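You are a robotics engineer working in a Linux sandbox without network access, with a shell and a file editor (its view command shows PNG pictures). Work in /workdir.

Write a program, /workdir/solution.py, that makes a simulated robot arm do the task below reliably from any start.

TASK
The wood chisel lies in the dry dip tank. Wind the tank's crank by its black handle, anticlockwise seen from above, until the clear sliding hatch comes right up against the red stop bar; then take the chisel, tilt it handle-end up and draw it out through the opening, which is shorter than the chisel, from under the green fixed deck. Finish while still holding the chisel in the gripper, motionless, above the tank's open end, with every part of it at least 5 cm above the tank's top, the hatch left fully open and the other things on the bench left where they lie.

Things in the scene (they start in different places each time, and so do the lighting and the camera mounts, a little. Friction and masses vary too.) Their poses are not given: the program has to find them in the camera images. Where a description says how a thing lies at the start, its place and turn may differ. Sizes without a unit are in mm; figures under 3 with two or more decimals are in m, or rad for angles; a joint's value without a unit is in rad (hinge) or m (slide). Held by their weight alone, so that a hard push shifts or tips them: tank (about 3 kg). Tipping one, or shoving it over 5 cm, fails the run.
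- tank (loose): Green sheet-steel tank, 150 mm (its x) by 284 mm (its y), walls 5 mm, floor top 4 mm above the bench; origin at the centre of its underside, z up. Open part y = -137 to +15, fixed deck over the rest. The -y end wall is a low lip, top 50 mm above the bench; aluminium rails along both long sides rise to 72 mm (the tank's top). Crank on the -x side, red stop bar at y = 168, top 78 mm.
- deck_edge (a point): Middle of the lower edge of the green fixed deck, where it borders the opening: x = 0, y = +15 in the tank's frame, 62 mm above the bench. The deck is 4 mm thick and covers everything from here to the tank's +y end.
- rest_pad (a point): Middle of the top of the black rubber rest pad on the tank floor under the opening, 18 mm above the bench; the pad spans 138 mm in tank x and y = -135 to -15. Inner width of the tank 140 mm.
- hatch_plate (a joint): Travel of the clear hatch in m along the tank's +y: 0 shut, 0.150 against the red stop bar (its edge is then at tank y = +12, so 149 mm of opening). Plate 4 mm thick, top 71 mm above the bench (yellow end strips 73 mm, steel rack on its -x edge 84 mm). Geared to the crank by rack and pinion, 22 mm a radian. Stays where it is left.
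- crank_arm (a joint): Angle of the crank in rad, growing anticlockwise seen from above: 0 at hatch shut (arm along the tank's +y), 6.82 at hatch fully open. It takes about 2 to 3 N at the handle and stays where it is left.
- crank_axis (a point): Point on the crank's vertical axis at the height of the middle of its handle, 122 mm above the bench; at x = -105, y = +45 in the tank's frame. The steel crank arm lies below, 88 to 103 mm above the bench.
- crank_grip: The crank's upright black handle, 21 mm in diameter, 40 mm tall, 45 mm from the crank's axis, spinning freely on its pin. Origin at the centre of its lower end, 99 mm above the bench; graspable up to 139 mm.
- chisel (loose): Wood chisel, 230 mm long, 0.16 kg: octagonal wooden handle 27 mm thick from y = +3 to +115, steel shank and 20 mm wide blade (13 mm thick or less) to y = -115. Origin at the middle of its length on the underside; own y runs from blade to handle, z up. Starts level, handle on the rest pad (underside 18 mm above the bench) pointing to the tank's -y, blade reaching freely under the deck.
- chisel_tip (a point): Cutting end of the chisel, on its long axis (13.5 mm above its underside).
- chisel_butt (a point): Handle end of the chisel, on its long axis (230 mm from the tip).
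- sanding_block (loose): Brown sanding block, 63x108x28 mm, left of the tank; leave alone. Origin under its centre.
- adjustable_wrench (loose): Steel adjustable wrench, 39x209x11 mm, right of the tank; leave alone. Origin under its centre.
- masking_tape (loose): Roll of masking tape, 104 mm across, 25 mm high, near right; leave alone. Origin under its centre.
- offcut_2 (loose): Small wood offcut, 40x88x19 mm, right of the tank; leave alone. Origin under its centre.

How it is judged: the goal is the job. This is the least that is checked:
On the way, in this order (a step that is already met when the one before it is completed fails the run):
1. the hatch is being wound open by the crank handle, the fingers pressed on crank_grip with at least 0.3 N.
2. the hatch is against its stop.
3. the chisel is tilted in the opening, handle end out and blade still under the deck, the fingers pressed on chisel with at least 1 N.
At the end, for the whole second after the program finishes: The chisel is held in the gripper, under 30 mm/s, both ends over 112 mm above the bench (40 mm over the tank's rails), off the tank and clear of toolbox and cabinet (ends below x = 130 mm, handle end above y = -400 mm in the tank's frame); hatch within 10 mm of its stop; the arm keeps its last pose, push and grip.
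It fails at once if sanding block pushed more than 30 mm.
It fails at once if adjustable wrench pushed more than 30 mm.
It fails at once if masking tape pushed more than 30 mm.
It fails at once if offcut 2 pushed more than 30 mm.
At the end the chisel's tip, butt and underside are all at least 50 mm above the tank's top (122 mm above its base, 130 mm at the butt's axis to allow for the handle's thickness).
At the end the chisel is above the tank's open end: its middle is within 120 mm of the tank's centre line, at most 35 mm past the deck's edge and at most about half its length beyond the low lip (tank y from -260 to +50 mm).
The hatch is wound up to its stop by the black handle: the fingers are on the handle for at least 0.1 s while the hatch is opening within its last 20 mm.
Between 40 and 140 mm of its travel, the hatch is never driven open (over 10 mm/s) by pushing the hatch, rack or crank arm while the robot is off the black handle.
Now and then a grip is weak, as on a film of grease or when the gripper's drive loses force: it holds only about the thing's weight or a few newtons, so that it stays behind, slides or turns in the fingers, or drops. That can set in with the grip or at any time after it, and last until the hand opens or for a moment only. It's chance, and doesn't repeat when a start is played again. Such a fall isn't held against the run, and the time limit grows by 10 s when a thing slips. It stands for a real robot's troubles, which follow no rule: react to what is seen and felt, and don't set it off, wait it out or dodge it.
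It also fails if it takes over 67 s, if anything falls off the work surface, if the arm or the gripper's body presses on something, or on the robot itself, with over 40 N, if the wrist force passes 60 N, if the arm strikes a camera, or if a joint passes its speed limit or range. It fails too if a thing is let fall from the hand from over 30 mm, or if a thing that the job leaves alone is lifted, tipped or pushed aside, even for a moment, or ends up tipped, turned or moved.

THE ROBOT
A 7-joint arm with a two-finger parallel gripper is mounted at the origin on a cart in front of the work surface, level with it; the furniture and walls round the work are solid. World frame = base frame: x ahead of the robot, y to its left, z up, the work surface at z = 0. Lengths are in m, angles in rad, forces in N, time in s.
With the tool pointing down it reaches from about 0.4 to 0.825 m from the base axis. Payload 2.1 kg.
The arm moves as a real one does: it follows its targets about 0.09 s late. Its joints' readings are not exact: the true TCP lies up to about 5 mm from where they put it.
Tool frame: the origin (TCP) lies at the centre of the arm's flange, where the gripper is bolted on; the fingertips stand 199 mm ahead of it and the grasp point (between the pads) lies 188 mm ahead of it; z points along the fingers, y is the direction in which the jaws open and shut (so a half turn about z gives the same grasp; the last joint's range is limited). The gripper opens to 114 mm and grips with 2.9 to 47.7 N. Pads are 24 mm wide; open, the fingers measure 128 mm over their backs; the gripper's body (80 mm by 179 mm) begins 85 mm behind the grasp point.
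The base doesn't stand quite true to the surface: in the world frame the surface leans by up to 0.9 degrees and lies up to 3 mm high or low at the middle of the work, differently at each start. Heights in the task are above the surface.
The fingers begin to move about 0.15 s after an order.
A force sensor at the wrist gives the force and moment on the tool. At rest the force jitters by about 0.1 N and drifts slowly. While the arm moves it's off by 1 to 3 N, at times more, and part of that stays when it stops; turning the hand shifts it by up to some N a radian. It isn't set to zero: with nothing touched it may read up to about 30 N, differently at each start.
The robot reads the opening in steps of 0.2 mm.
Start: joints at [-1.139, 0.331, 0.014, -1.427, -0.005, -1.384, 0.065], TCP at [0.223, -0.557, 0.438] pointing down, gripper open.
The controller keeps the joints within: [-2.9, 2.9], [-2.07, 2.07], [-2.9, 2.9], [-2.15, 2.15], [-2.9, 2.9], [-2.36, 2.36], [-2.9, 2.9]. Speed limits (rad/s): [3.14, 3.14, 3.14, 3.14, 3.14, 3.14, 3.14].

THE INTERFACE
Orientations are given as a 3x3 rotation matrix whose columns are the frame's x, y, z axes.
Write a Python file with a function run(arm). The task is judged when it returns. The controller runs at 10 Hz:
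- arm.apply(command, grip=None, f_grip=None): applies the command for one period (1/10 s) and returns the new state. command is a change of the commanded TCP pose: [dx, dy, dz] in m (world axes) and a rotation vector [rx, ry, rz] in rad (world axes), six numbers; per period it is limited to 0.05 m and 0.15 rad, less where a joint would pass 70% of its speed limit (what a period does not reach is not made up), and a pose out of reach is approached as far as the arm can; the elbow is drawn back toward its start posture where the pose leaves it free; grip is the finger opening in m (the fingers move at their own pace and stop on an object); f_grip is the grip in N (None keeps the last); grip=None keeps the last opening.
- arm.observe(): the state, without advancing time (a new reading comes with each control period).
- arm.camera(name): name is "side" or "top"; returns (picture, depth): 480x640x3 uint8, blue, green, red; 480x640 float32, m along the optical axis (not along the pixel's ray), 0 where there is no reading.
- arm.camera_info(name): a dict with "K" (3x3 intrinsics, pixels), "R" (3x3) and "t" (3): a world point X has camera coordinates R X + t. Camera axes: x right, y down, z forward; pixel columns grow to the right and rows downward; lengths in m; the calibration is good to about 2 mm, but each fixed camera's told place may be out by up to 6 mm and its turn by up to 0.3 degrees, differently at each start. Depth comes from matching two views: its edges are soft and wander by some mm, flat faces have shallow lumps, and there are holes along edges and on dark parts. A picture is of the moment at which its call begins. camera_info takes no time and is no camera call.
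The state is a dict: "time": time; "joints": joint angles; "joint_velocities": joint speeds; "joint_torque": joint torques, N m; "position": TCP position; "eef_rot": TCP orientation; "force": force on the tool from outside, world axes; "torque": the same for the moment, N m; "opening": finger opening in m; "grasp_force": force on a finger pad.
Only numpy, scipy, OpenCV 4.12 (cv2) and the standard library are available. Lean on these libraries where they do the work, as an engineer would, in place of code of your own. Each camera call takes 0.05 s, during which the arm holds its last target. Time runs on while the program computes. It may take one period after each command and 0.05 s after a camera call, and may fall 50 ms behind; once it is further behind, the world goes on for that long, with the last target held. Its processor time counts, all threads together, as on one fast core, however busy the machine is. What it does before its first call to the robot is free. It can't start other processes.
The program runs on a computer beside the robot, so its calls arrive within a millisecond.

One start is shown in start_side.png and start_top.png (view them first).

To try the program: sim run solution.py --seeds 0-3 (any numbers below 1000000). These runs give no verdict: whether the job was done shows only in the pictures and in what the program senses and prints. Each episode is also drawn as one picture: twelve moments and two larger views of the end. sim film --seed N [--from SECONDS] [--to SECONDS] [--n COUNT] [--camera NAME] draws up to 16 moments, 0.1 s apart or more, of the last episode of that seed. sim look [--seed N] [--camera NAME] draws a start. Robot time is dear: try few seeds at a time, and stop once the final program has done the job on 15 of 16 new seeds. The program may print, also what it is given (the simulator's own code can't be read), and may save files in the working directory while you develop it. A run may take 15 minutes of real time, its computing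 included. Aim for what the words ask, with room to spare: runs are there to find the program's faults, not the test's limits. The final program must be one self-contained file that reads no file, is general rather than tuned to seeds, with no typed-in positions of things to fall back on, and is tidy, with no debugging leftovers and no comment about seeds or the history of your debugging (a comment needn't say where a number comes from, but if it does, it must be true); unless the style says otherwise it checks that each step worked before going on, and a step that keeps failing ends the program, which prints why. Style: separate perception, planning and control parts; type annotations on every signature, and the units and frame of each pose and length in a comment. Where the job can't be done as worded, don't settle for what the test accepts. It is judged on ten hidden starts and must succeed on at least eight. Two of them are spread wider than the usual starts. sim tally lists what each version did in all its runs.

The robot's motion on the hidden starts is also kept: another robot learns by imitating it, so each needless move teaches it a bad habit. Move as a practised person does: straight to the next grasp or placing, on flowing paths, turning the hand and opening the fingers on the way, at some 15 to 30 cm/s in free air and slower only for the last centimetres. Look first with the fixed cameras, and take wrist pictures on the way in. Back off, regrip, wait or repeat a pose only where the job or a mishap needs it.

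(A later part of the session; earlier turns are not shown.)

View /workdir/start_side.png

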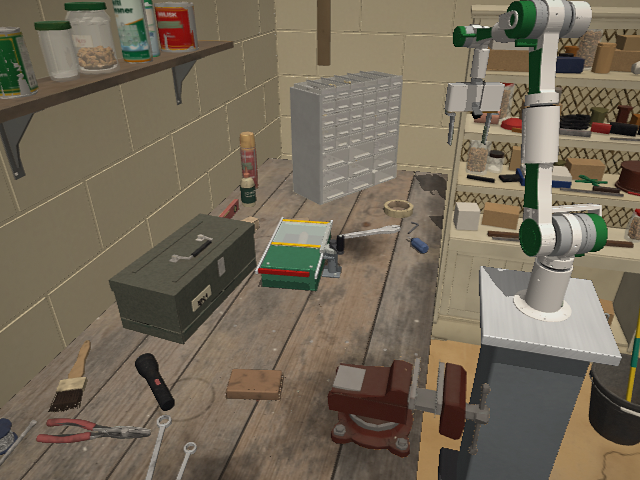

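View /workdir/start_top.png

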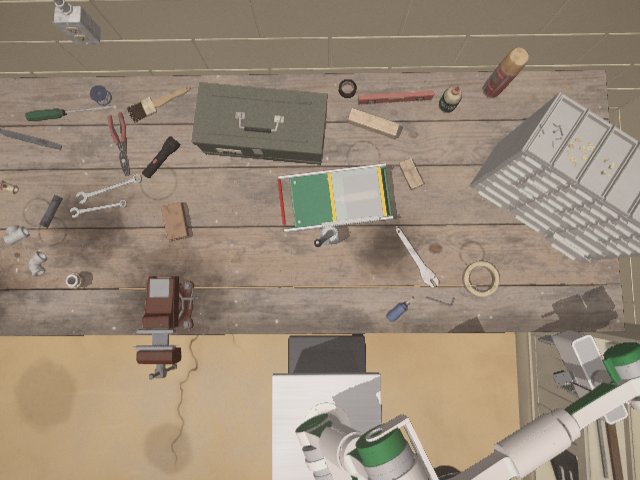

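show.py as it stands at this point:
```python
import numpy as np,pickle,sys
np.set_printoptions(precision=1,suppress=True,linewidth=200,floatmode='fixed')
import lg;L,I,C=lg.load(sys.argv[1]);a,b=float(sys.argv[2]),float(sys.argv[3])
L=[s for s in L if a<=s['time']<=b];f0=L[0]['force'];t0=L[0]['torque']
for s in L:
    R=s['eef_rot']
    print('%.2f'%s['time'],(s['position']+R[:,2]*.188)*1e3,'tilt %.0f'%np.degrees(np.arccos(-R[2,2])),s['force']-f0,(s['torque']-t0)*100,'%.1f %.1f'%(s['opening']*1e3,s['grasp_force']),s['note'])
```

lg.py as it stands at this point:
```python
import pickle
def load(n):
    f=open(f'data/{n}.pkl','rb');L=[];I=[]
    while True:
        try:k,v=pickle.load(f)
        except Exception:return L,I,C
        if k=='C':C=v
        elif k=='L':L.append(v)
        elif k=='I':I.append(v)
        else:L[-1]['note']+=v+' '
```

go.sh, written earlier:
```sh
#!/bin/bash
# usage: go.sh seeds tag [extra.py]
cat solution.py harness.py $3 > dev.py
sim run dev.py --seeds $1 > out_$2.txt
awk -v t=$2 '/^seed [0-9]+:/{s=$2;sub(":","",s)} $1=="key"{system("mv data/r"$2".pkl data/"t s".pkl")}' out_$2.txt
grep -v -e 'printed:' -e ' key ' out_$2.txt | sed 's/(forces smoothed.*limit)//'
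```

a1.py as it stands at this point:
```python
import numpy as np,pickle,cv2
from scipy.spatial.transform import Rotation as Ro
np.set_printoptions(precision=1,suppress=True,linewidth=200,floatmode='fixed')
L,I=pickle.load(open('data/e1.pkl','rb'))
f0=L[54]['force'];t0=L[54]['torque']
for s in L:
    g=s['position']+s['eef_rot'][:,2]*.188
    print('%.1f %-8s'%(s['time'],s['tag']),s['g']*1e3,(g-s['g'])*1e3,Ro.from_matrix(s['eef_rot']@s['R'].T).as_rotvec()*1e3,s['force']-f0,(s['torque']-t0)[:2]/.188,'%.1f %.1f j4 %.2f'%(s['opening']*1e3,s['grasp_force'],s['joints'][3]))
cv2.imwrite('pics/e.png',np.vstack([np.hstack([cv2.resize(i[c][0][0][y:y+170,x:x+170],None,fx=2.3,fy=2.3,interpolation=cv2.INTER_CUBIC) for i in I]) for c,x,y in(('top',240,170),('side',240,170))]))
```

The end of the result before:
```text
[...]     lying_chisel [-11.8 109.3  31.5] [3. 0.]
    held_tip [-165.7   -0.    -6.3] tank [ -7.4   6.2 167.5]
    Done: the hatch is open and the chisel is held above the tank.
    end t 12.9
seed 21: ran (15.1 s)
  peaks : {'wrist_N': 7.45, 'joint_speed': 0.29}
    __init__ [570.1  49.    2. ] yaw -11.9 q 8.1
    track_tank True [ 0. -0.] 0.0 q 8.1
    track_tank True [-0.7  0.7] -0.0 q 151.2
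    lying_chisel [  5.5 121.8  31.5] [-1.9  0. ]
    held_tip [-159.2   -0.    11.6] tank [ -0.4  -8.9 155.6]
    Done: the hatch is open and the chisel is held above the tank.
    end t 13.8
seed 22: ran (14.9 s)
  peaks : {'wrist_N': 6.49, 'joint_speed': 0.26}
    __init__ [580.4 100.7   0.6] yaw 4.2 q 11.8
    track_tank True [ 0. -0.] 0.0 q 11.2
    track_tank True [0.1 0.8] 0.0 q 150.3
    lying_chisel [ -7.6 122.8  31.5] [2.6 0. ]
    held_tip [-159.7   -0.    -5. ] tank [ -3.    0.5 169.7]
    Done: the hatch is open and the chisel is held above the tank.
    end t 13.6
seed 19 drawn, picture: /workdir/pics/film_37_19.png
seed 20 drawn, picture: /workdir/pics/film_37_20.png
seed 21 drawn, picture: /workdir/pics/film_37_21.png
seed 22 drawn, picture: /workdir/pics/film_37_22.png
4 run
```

```bash
cd /workdir; grep -n "print(\|open(\|seed" solution.py; md5sum solution.py; for r in 1000-1003 1004-1007; do sim run solution.py --seeds $r | grep -v 'printed:' | sed 's/(forces smoothed.*limit)//'; done
cat > mont.py <<'E'
import cv2,glob,sys,numpy as np
o=[]
for s in sys.argv[1:]:
    im=cv2.imread(sorted(glob.glob(f'pics/film_*_{s}.png'))[-1])
    t=cv2.resize(np.hstack([im[780:1060,140:500],im[780:1060,790:1010]]),None,fx=1.15,fy=1.15);cv2.putText(t,s,(5,20),0,.7,(0,255,255),2);o.append(t)
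while len(o)%3:o.append(o[0]*0)
cv2.imwrite('pics/e.png',np.vstack([np.hstack(o[i:i+3]) for i in range(0,len(o),3)]))
E
python3 mont.py {1000..1007}
```

View /workdir/pics/e.png

```text
630:        print("Mishap: the crank's handle was missed or lost short of the stop.")
702:        print(f"Mishap: {trouble}.")
712:        print(f"Stopped: {reason}.")
714:        print("Done: the hatch is open and the chisel is held above the tank.")
22f9c3b8c8e0941ae5836e1332f3e357  solution.py
seed 1000: ran (15.0 s)
  peaks : {'wrist_N': 6.85, 'joint_speed': 0.29}
    Done: the hatch is open and the chisel is held above the tank.
seed 1001: ran (14.4 s)
  peaks : {'wrist_N': 6.68, 'joint_speed': 0.25}
    Done: the hatch is open and the chisel is held above the tank.
seed 1002: ran (14.8 s)
  peaks : {'wrist_N': 7.01, 'joint_speed': 0.28}
    Done: the hatch is open and the chisel is held above the tank.
seed 1003: ran (21.6 s)
  peaks : {'wrist_N': 7.54, 'joint_speed': 0.35}
    Mishap: the chisel slipped or caught on its way out.
    Done: the hatch is open and the chisel is held above the tank.
seed 1000 drawn, picture: /workdir/pics/film_41_1000.png
seed 1001 drawn, picture: /workdir/pics/film_41_1001.png
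seed 1002 drawn, picture: /workdir/pics/film_41_1002.png
seed 1003 drawn, picture: /workdir/pics/film_41_1003.png
4 run
seed 1004: ran (14.7 s)
  peaks : {'wrist_N': 6.73, 'joint_speed': 0.27}
    Done: the hatch is open and the chisel is held above the tank.
seed 1005: ran (14.8 s)
  peaks : {'wrist_N': 6.74, 'joint_speed': 0.27}
    Done: the hatch is open and the chisel is held above the tank.
seed 1006: ran (15.0 s)
  peaks : {'wrist_N': 7.92, 'joint_speed': 0.32}
    Done: the hatch is open and the chisel is held above the tank.
seed 1007: ran (14.9 s)
  peaks : {'wrist_N': 6.65, 'joint_speed': 0.28}
    Done: the hatch is open and the chisel is held above the tank.
seed 1004 drawn, picture: /workdir/pics/film_45_1004.png
seed 1005 drawn, picture: /workdir/pics/film_45_1005.png
seed 1006 drawn, picture: /workdir/pics/film_45_1006.png
seed 1007 drawn, picture: /workdir/pics/film_45_1007.png
4 run
```

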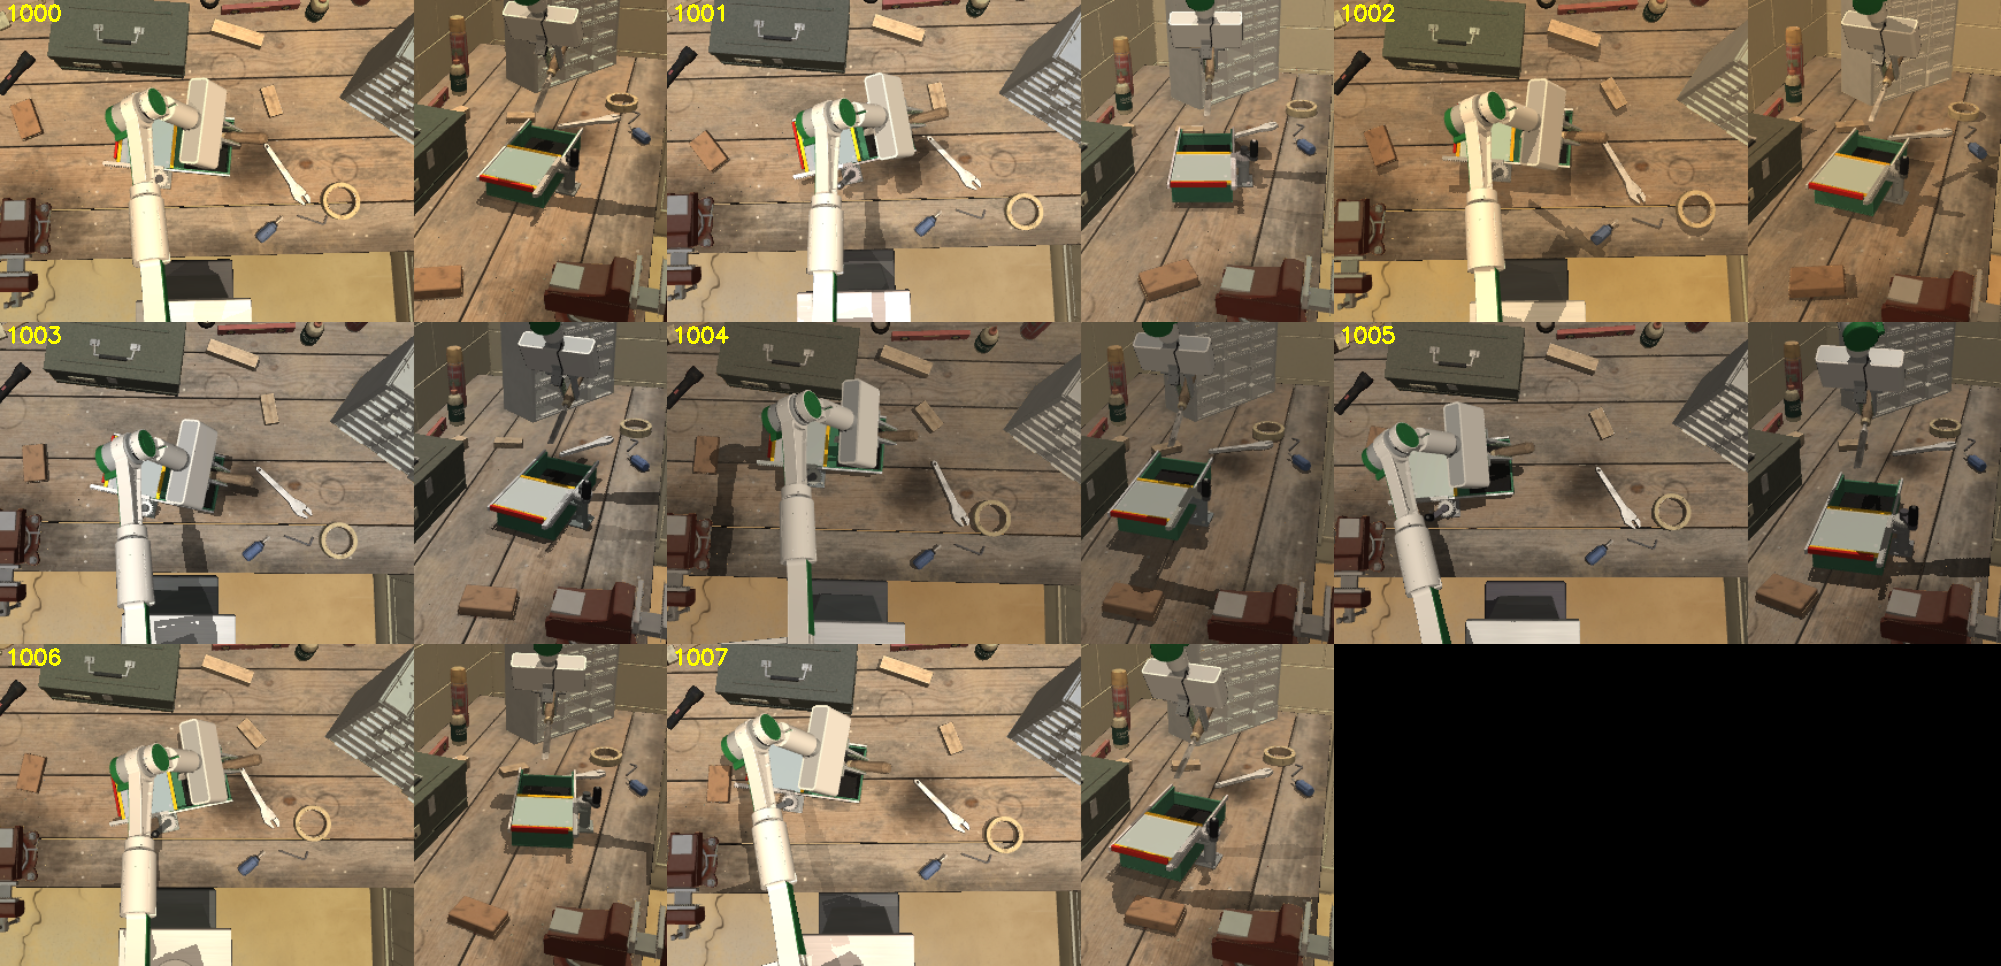

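```bash
cd /workdir; p=$(sim film --seed 1003 --from 11.2 --to 17.2 --n 16 --camera side | awk '{print $2}'); cp $p pics/e.png; p=$(sim film --seed 1003 --from 12.4 --to 16 --n 6 --camera top | awk '{print $2}'); cp $p pics/e2.png
```

View /workdir/pics/e.png

View /workdir/pics/e2.png

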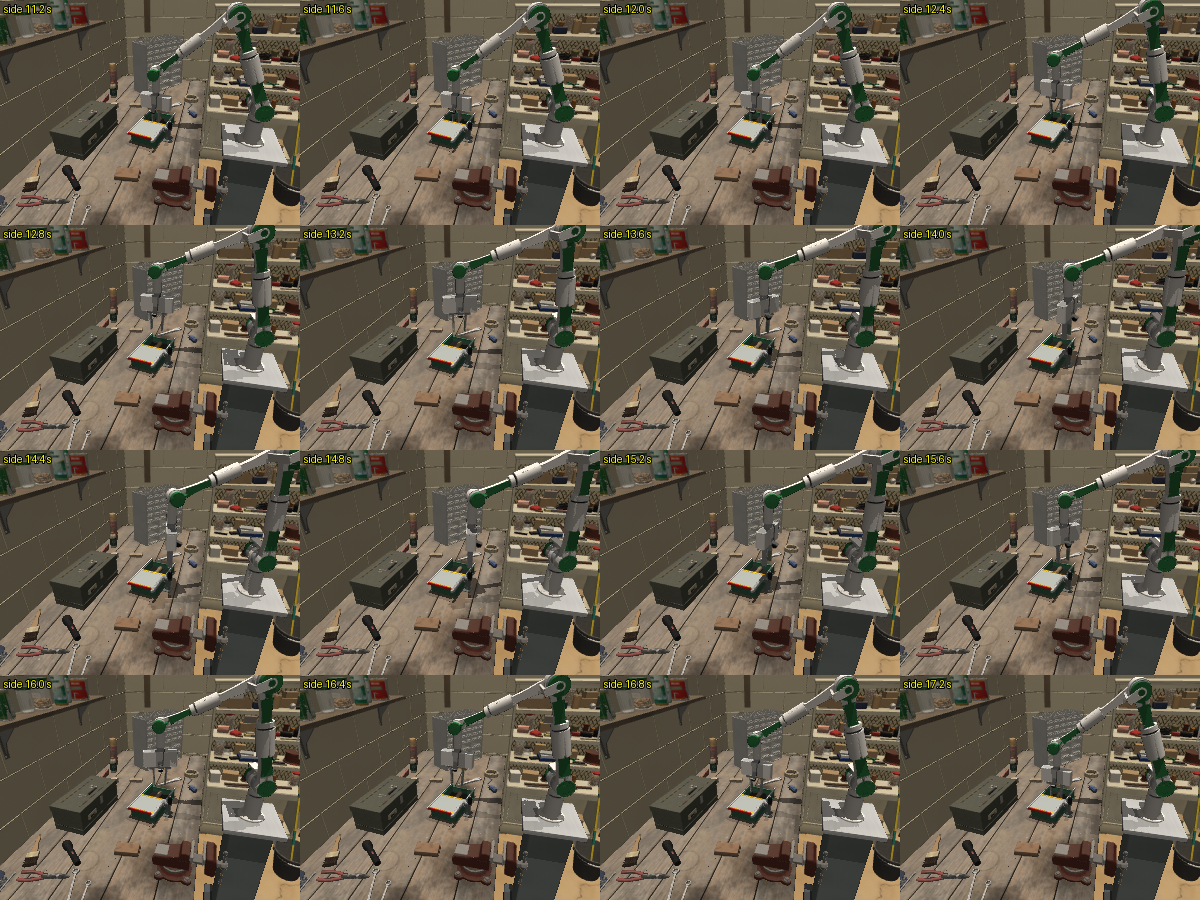

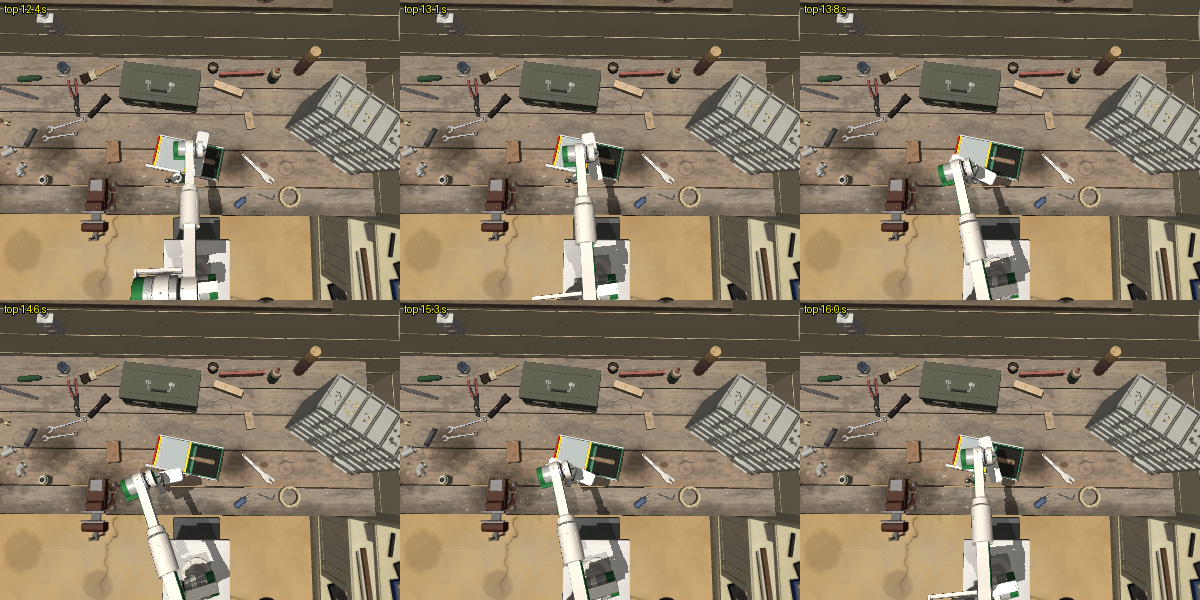

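```bash
cd /workdir; ./go.sh 1003 n; python3 show.py n1003 10.5 12.2
python3 - <<'E'
import lg,glob,numpy as np
for n in [f'n{i}' for i in (2,7,8,9,11,12,19,20,21,22,1003)]+['f4','f6']:
    L=lg.load(n)[0];k=max(i for i,s in enumerate(L) if s['grip']>0)
    print(n,[(round(s['opening']*1e3,1),round(s['grasp_force'])) for s in L[k+3:k+7]],'min after',round(min(s['grasp_force'] for s in L[k+5:]),1),min(s['opening'] for s in L[k+5:]))
E
```

```text
seed 1003: ran (14.9 s)
  peaks : {'wrist_N': 7.54, 'joint_speed': 0.29}
    __init__ [542.6  32.2  -0.9] yaw -11.9 q 3.3
    track_tank True [-0.  0.] 0.0 q 1.2
    track_tank True [0.1 0.5] -0.0 q 149.5
    lying_chisel [  2.4 114.1  31.5] [1.2 0. ]
    held_tip [-160.4   -0.     7.5] tank [  3.4  -6.  158.1]
    Done: the hatch is open and the chisel is held above the tank.
    end t 13.6
seed 1003 drawn, picture: /workdir/pics/film_46_1003.png
1 run
10.55 [534.3  -6.4  35.1] tilt 0 [0.0 0.0 0.0] [0.0 0.0 0.0] 55.1 0.0 
10.65 [533.9  -6.5  32.3] tilt 0 [ 0.1  0.6 -0.3] [ 0.6  0.6 -0.3] 55.1 0.0 
10.75 [534.0  -6.7  31.9] tilt 0 [0.2 0.4 0.0] [ 0.1 -0.2  0.2] 52.2 0.0 
10.85 [534.0  -6.8  31.7] tilt 0 [ 0.3  0.2 -0.0] [ 0.8 -0.5 -0.7] 40.4 0.0 
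10.95 [535.9  -7.0  31.5] tilt 0 [-0.2 -0.9  0.2] [-2.1 -3.3 -0.8] 27.1 0.1 
11.05 [536.3  -7.0  31.5] tilt 0 [0.7 0.1 0.5] [ -3.2 -22.0  -1.1] 26.4 40.0 
11.15 [534.8  -7.5  31.6] tilt 0 [ 0.4  1.1 -0.5] [ 5.2 -8.2 -1.0] 26.4 40.0 
11.25 [531.2  -9.6  32.7] tilt 1 [-0.5  0.1 -2.4] [-2.9 -1.3 -1.4] 26.4 40.0 
11.35 [528.1  -8.3  37.0] tilt 4 [-0.6  0.4 -2.1] [ 2.2  0.4 -1.6] 26.4 40.0 
11.45 [530.9  -5.6  43.6] tilt 8 [-0.7  0.5 -0.9] [ 6.3  0.3 -2.9] 26.4 40.0 
11.55 [531.5  -1.9  50.4] tilt 12 [-0.6  1.9 -1.6] [24.8  0.8 -1.5] 26.4 40.0 
11.65 [531.1  -5.0  56.7] tilt 15 [ 0.4  1.8 -1.2] [16.0 -4.2 -0.9] 26.4 40.0 
11.75 [529.3 -14.6  63.4] tilt 18 [ 0.6  0.7 -1.3] [13.2 -4.1 -3.5] 26.4 40.0 
11.85 [527.5 -24.9  70.8] tilt 21 [ 0.2 -0.1 -2.7] [13.6 -4.2 -1.6] 26.4 40.0 
11.95 [526.0 -33.7  78.9] tilt 24 [ 0.9 -0.1 -1.4] [ 9.2 -2.9 -2.2] 26.4 40.0 
12.05 [525.3 -37.2  86.9] tilt 27 [ 1.0  0.5 -1.9] [16.7 -5.6 -1.5] 26.4 40.0 
12.15 [524.6 -41.2  94.9] tilt 29 [-0.0  1.2 -2.8] [29.3 -5.6 -4.7] 26.4 40.0 
n2 [(40.4, 1), (27.1, 8), (26.4, 39), (26.4, 39)] min after 39.2 0.026418
n7 [(40.4, 0), (27.1, 0), (26.4, 40), (26.4, 40)] min after 40.0 0.026418
n8 [(40.4, 0), (27.1, 1), (26.4, 40), (26.4, 40)] min after 40.0 0.026418
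n9 [(40.4, 1), (27.3, 11), (26.4, 39), (26.4, 39)] min after 39.4 0.026418
n11 [(40.4, 0), (27.1, 1), (26.4, 40), (26.4, 40)] min after 20.7 0.026418
n12 [(40.4, 0), (27.1, 1), (26.2, 40), (26.2, 40)] min after 40.0 0.026196
n19 [(40.4, 0), (27.1, 1), (26.4, 40), (26.4, 40)] min after 40.0 0.026418
n20 [(40.4, 0), (27.1, 1), (26.4, 40), (26.4, 40)] min after 40.0 0.026418
n21 [(40.4, 0), (27.1, 1), (26.4, 40), (26.4, 40)] min after 40.0 0.026418
n22 [(40.4, 0), (27.1, 1), (26.4, 40), (26.4, 40)] min after 40.0 0.026418
n1003 [(40.4, 0), (27.1, 0), (26.4, 40), (26.4, 40)] min after 40.0 0.026418
f4 [(40.4, 3), (27.1, 4), (26.4, 45), (26.4, 44)] min after 40.0 0.026418
f6 [(40.4, 0), (27.1, 0), (26.4, 40), (26.4, 40)] min after 40.0 0.026418
```

```bash
cd /workdir; python3 - <<'E'
import lg
L=lg.load('n11')[0];k=max(i for i,s in enumerate(L) if s['grip']>0);print([round(s['grasp_force']) for s in L[k+3:]])
E
for r in 1008-1011 1012-1015; do sim run solution.py --seeds $r | grep -v -e 'printed:' -e drawn | sed 's/(forces smoothed.*limit)//'; done; python3 mont.py {1008..1015}; md5sum solution.py; sim tally | tail -25
```

View /workdir/pics/e.png

```text
[0, 1, 40, 40, 21, 21, 40, 40, 40, 40, 40, 40, 40, 40, 40, 40, 40, 40, 40, 40, 40, 40, 40, 40, 40, 40, 40]
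seed 1008: ran (15.1 s)
  peaks : {'wrist_N': 7.7, 'joint_speed': 0.25}
    Done: the hatch is open and the chisel is held above the tank.
seed 1009: ran (19.5 s)
  peaks : {'wrist_N': 8.61, 'joint_speed': 0.29}
    Mishap: the chisel slipped or caught on its way out.
    Done: the hatch is open and the chisel is held above the tank.
seed 1010: ran (15.2 s)
  peaks : {'wrist_N': 6.44, 'joint_speed': 0.28}
    Done: the hatch is open and the chisel is held above the tank.
seed 1011: ran (14.9 s)
  peaks : {'wrist_N': 6.38, 'joint_speed': 0.26}
    Done: the hatch is open and the chisel is held above the tank.
4 run
seed 1012: ran (14.4 s)
  peaks : {'wrist_N': 6.49, 'joint_speed': 0.27}
    Done: the hatch is open and the chisel is held above the tank.
seed 1013: ran (14.2 s)
  peaks : {'wrist_N': 6.4, 'joint_speed': 0.26}
    Done: the hatch is open and the chisel is held above the tank.
seed 1014: ran (15.2 s)
  peaks : {'wrist_N': 7.04, 'joint_speed': 0.25}
    Done: the hatch is open and the chisel is held above the tank.
seed 1015: ran (14.7 s)
  peaks : {'wrist_N': 7.04, 'joint_speed': 0.3}
    Done: the hatch is open and the chisel is held above the tank.
4 run
22f9c3b8c8e0941ae5836e1332f3e357  solution.py
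version 1, cap.py: 6 runs, on seeds 0-5; peak wrist force 0 N, highest fall 0 mm, largest shift of a thing to be left alone 0 mm
version 2, exp1.py: 1 runs, on seeds 0; peak wrist force 11 N, highest fall 0 mm, largest shift of a thing to be left alone 0 mm
version 3, dev.py: 3 runs, on seeds 1-3; peak wrist force 55 N, highest fall 0 mm, largest shift of a thing to be left alone 0 mm
version 4, dev.py: 5 runs, on seeds 1-5; peak wrist force 9 N, highest fall 0 mm, largest shift of a thing to be left alone 0 mm
version 5, dev.py: 8 runs, on seeds 2,6-12; peak wrist force 36 N, highest fall 0 mm, largest shift of a thing to be left alone 0 mm
version 6, dev.py: 5 runs, on seeds 4,6,10,13-14; peak wrist force 8 N, highest fall 124 mm, largest shift of a thing to be left alone 0 mm
version 7, dev.py: 3 runs, on seeds 14-16; peak wrist force 7 N, highest fall 84 mm, largest shift of a thing to be left alone 10 mm
version 8, dev.py: 2 runs, on seeds 17-18; peak wrist force 7 N, highest fall 21 mm, largest shift of a thing to be left alone 0 mm
version 9, dev.py: 5 runs, on seeds 19-22,1003; peak wrist force 8 N, highest fall 0 mm, largest shift of a thing to be left alone 0 mm
version 10, solution.py as it stands: 16 runs, on seeds 1000-1015; peak wrist force 9 N, highest fall 0 mm, largest shift of a thing to be left alone 0 mm
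```

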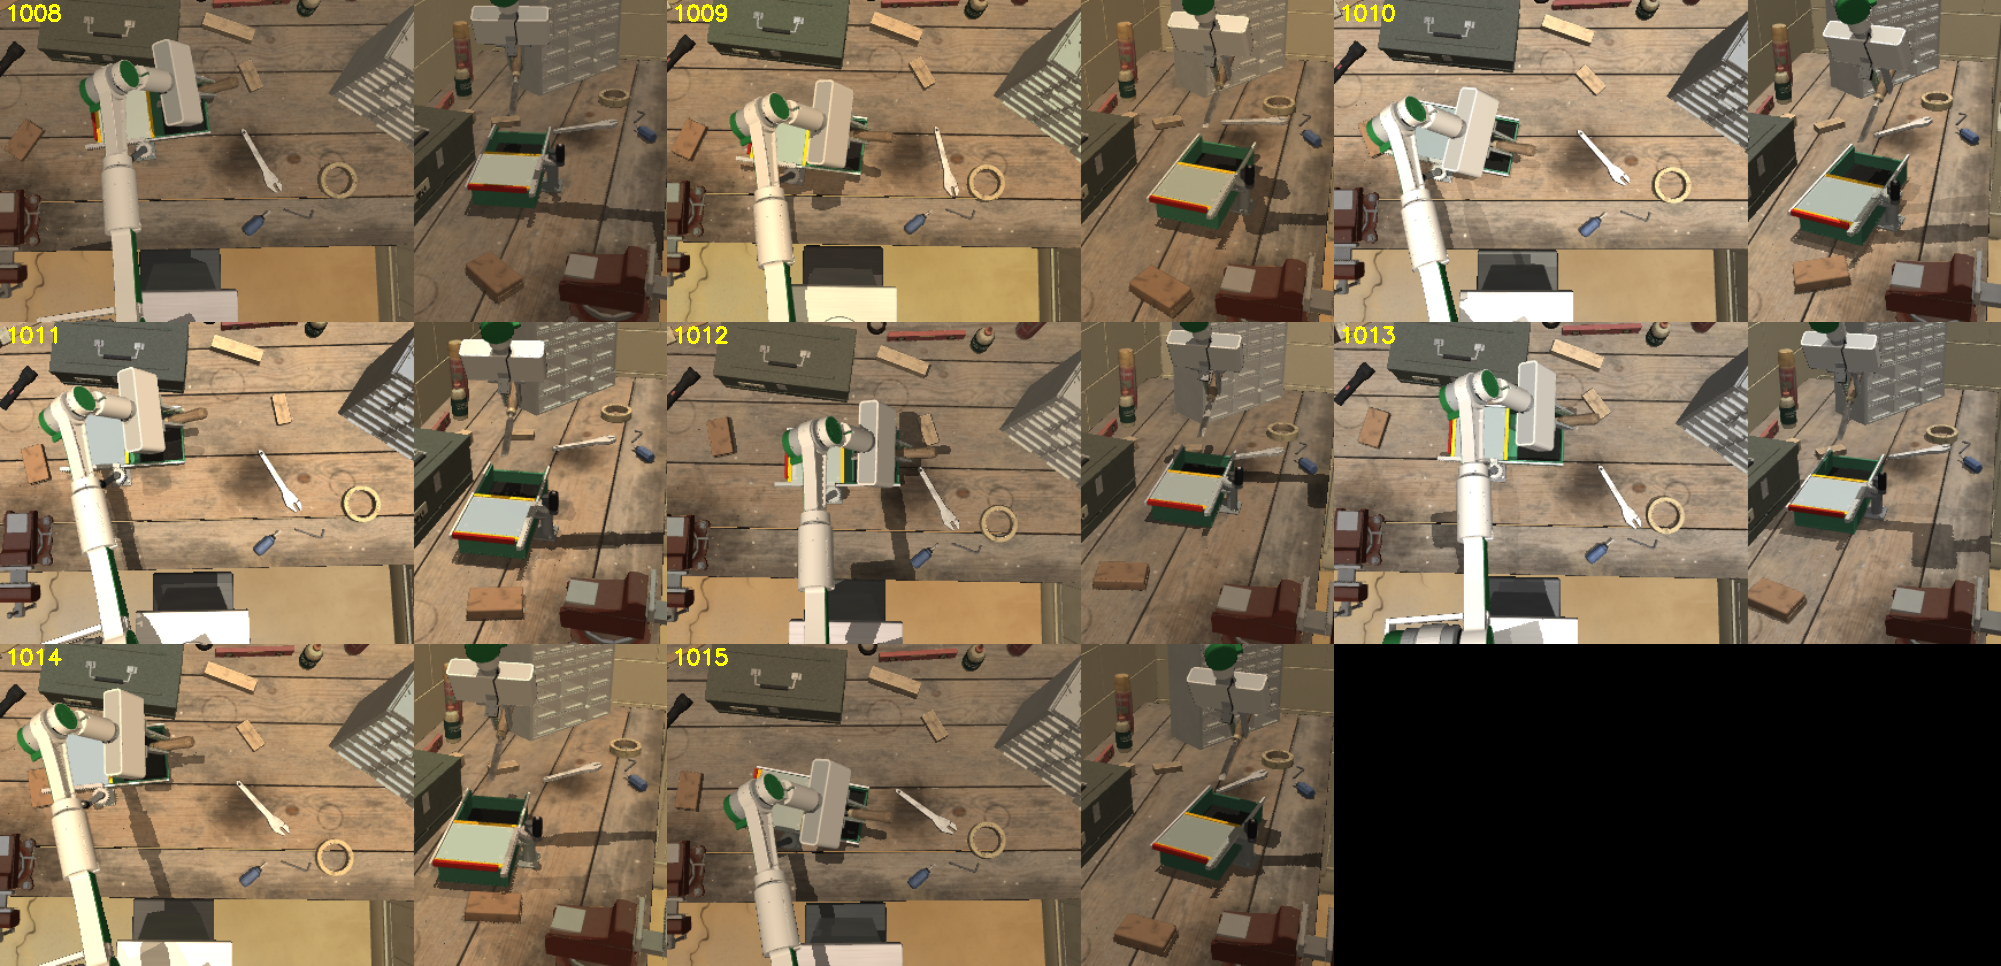

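```bash
cd /workdir; p=$(sim film --seed 1009 --from 10.8 --to 14.1 --n 12 --camera top | awk '{print $2}'); cp $p pics/e.png; mkdir -p dev; for f in *.py *.txt go.sh data; do [ $f = solution.py ] || mv $f dev/; done; rm -rf __pycache__; ls; md5sum solution.py
python3 - <<'E'
import ast
t=ast.parse(open('solution.py').read())
print('unannotated:',[f.name for f in ast.walk(t) if isinstance(f,ast.FunctionDef) and (f.returns is None or any(a.annotation is None and a.arg!='self' for a in f.args.args))])
E
```

View /workdir/pics/e.png

```text
dev
pics
solution.py
start_side.png
start_top.png
22f9c3b8c8e0941ae5836e1332f3e357  solution.py
unannotated: []
```

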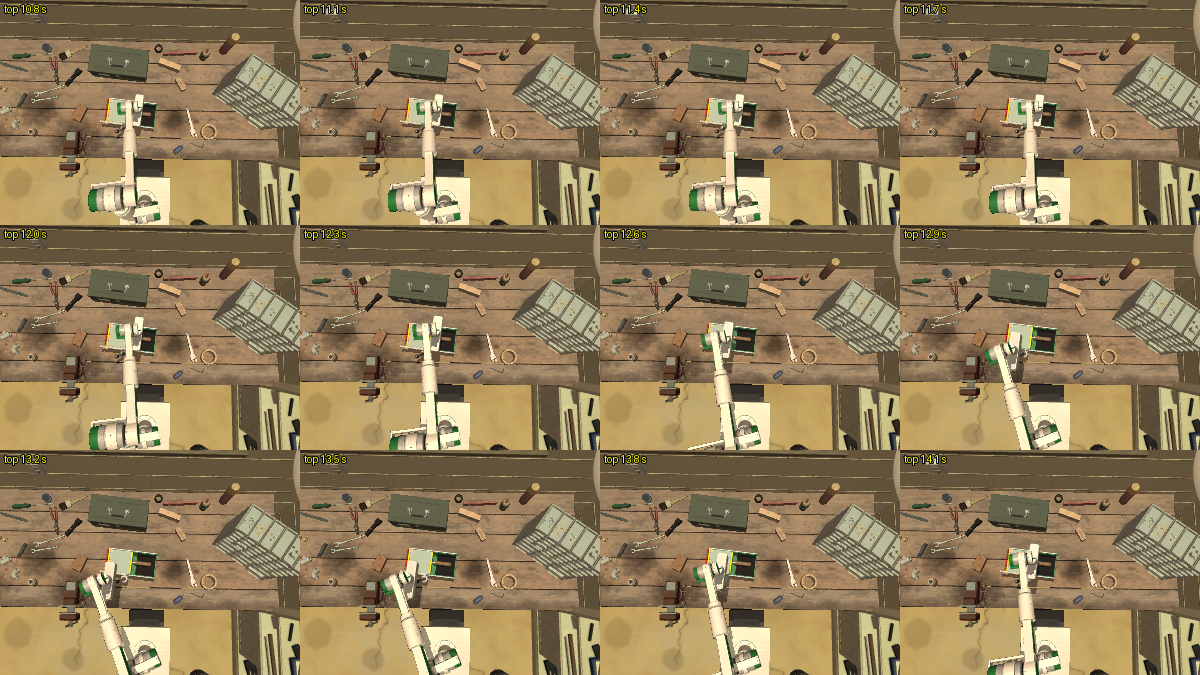

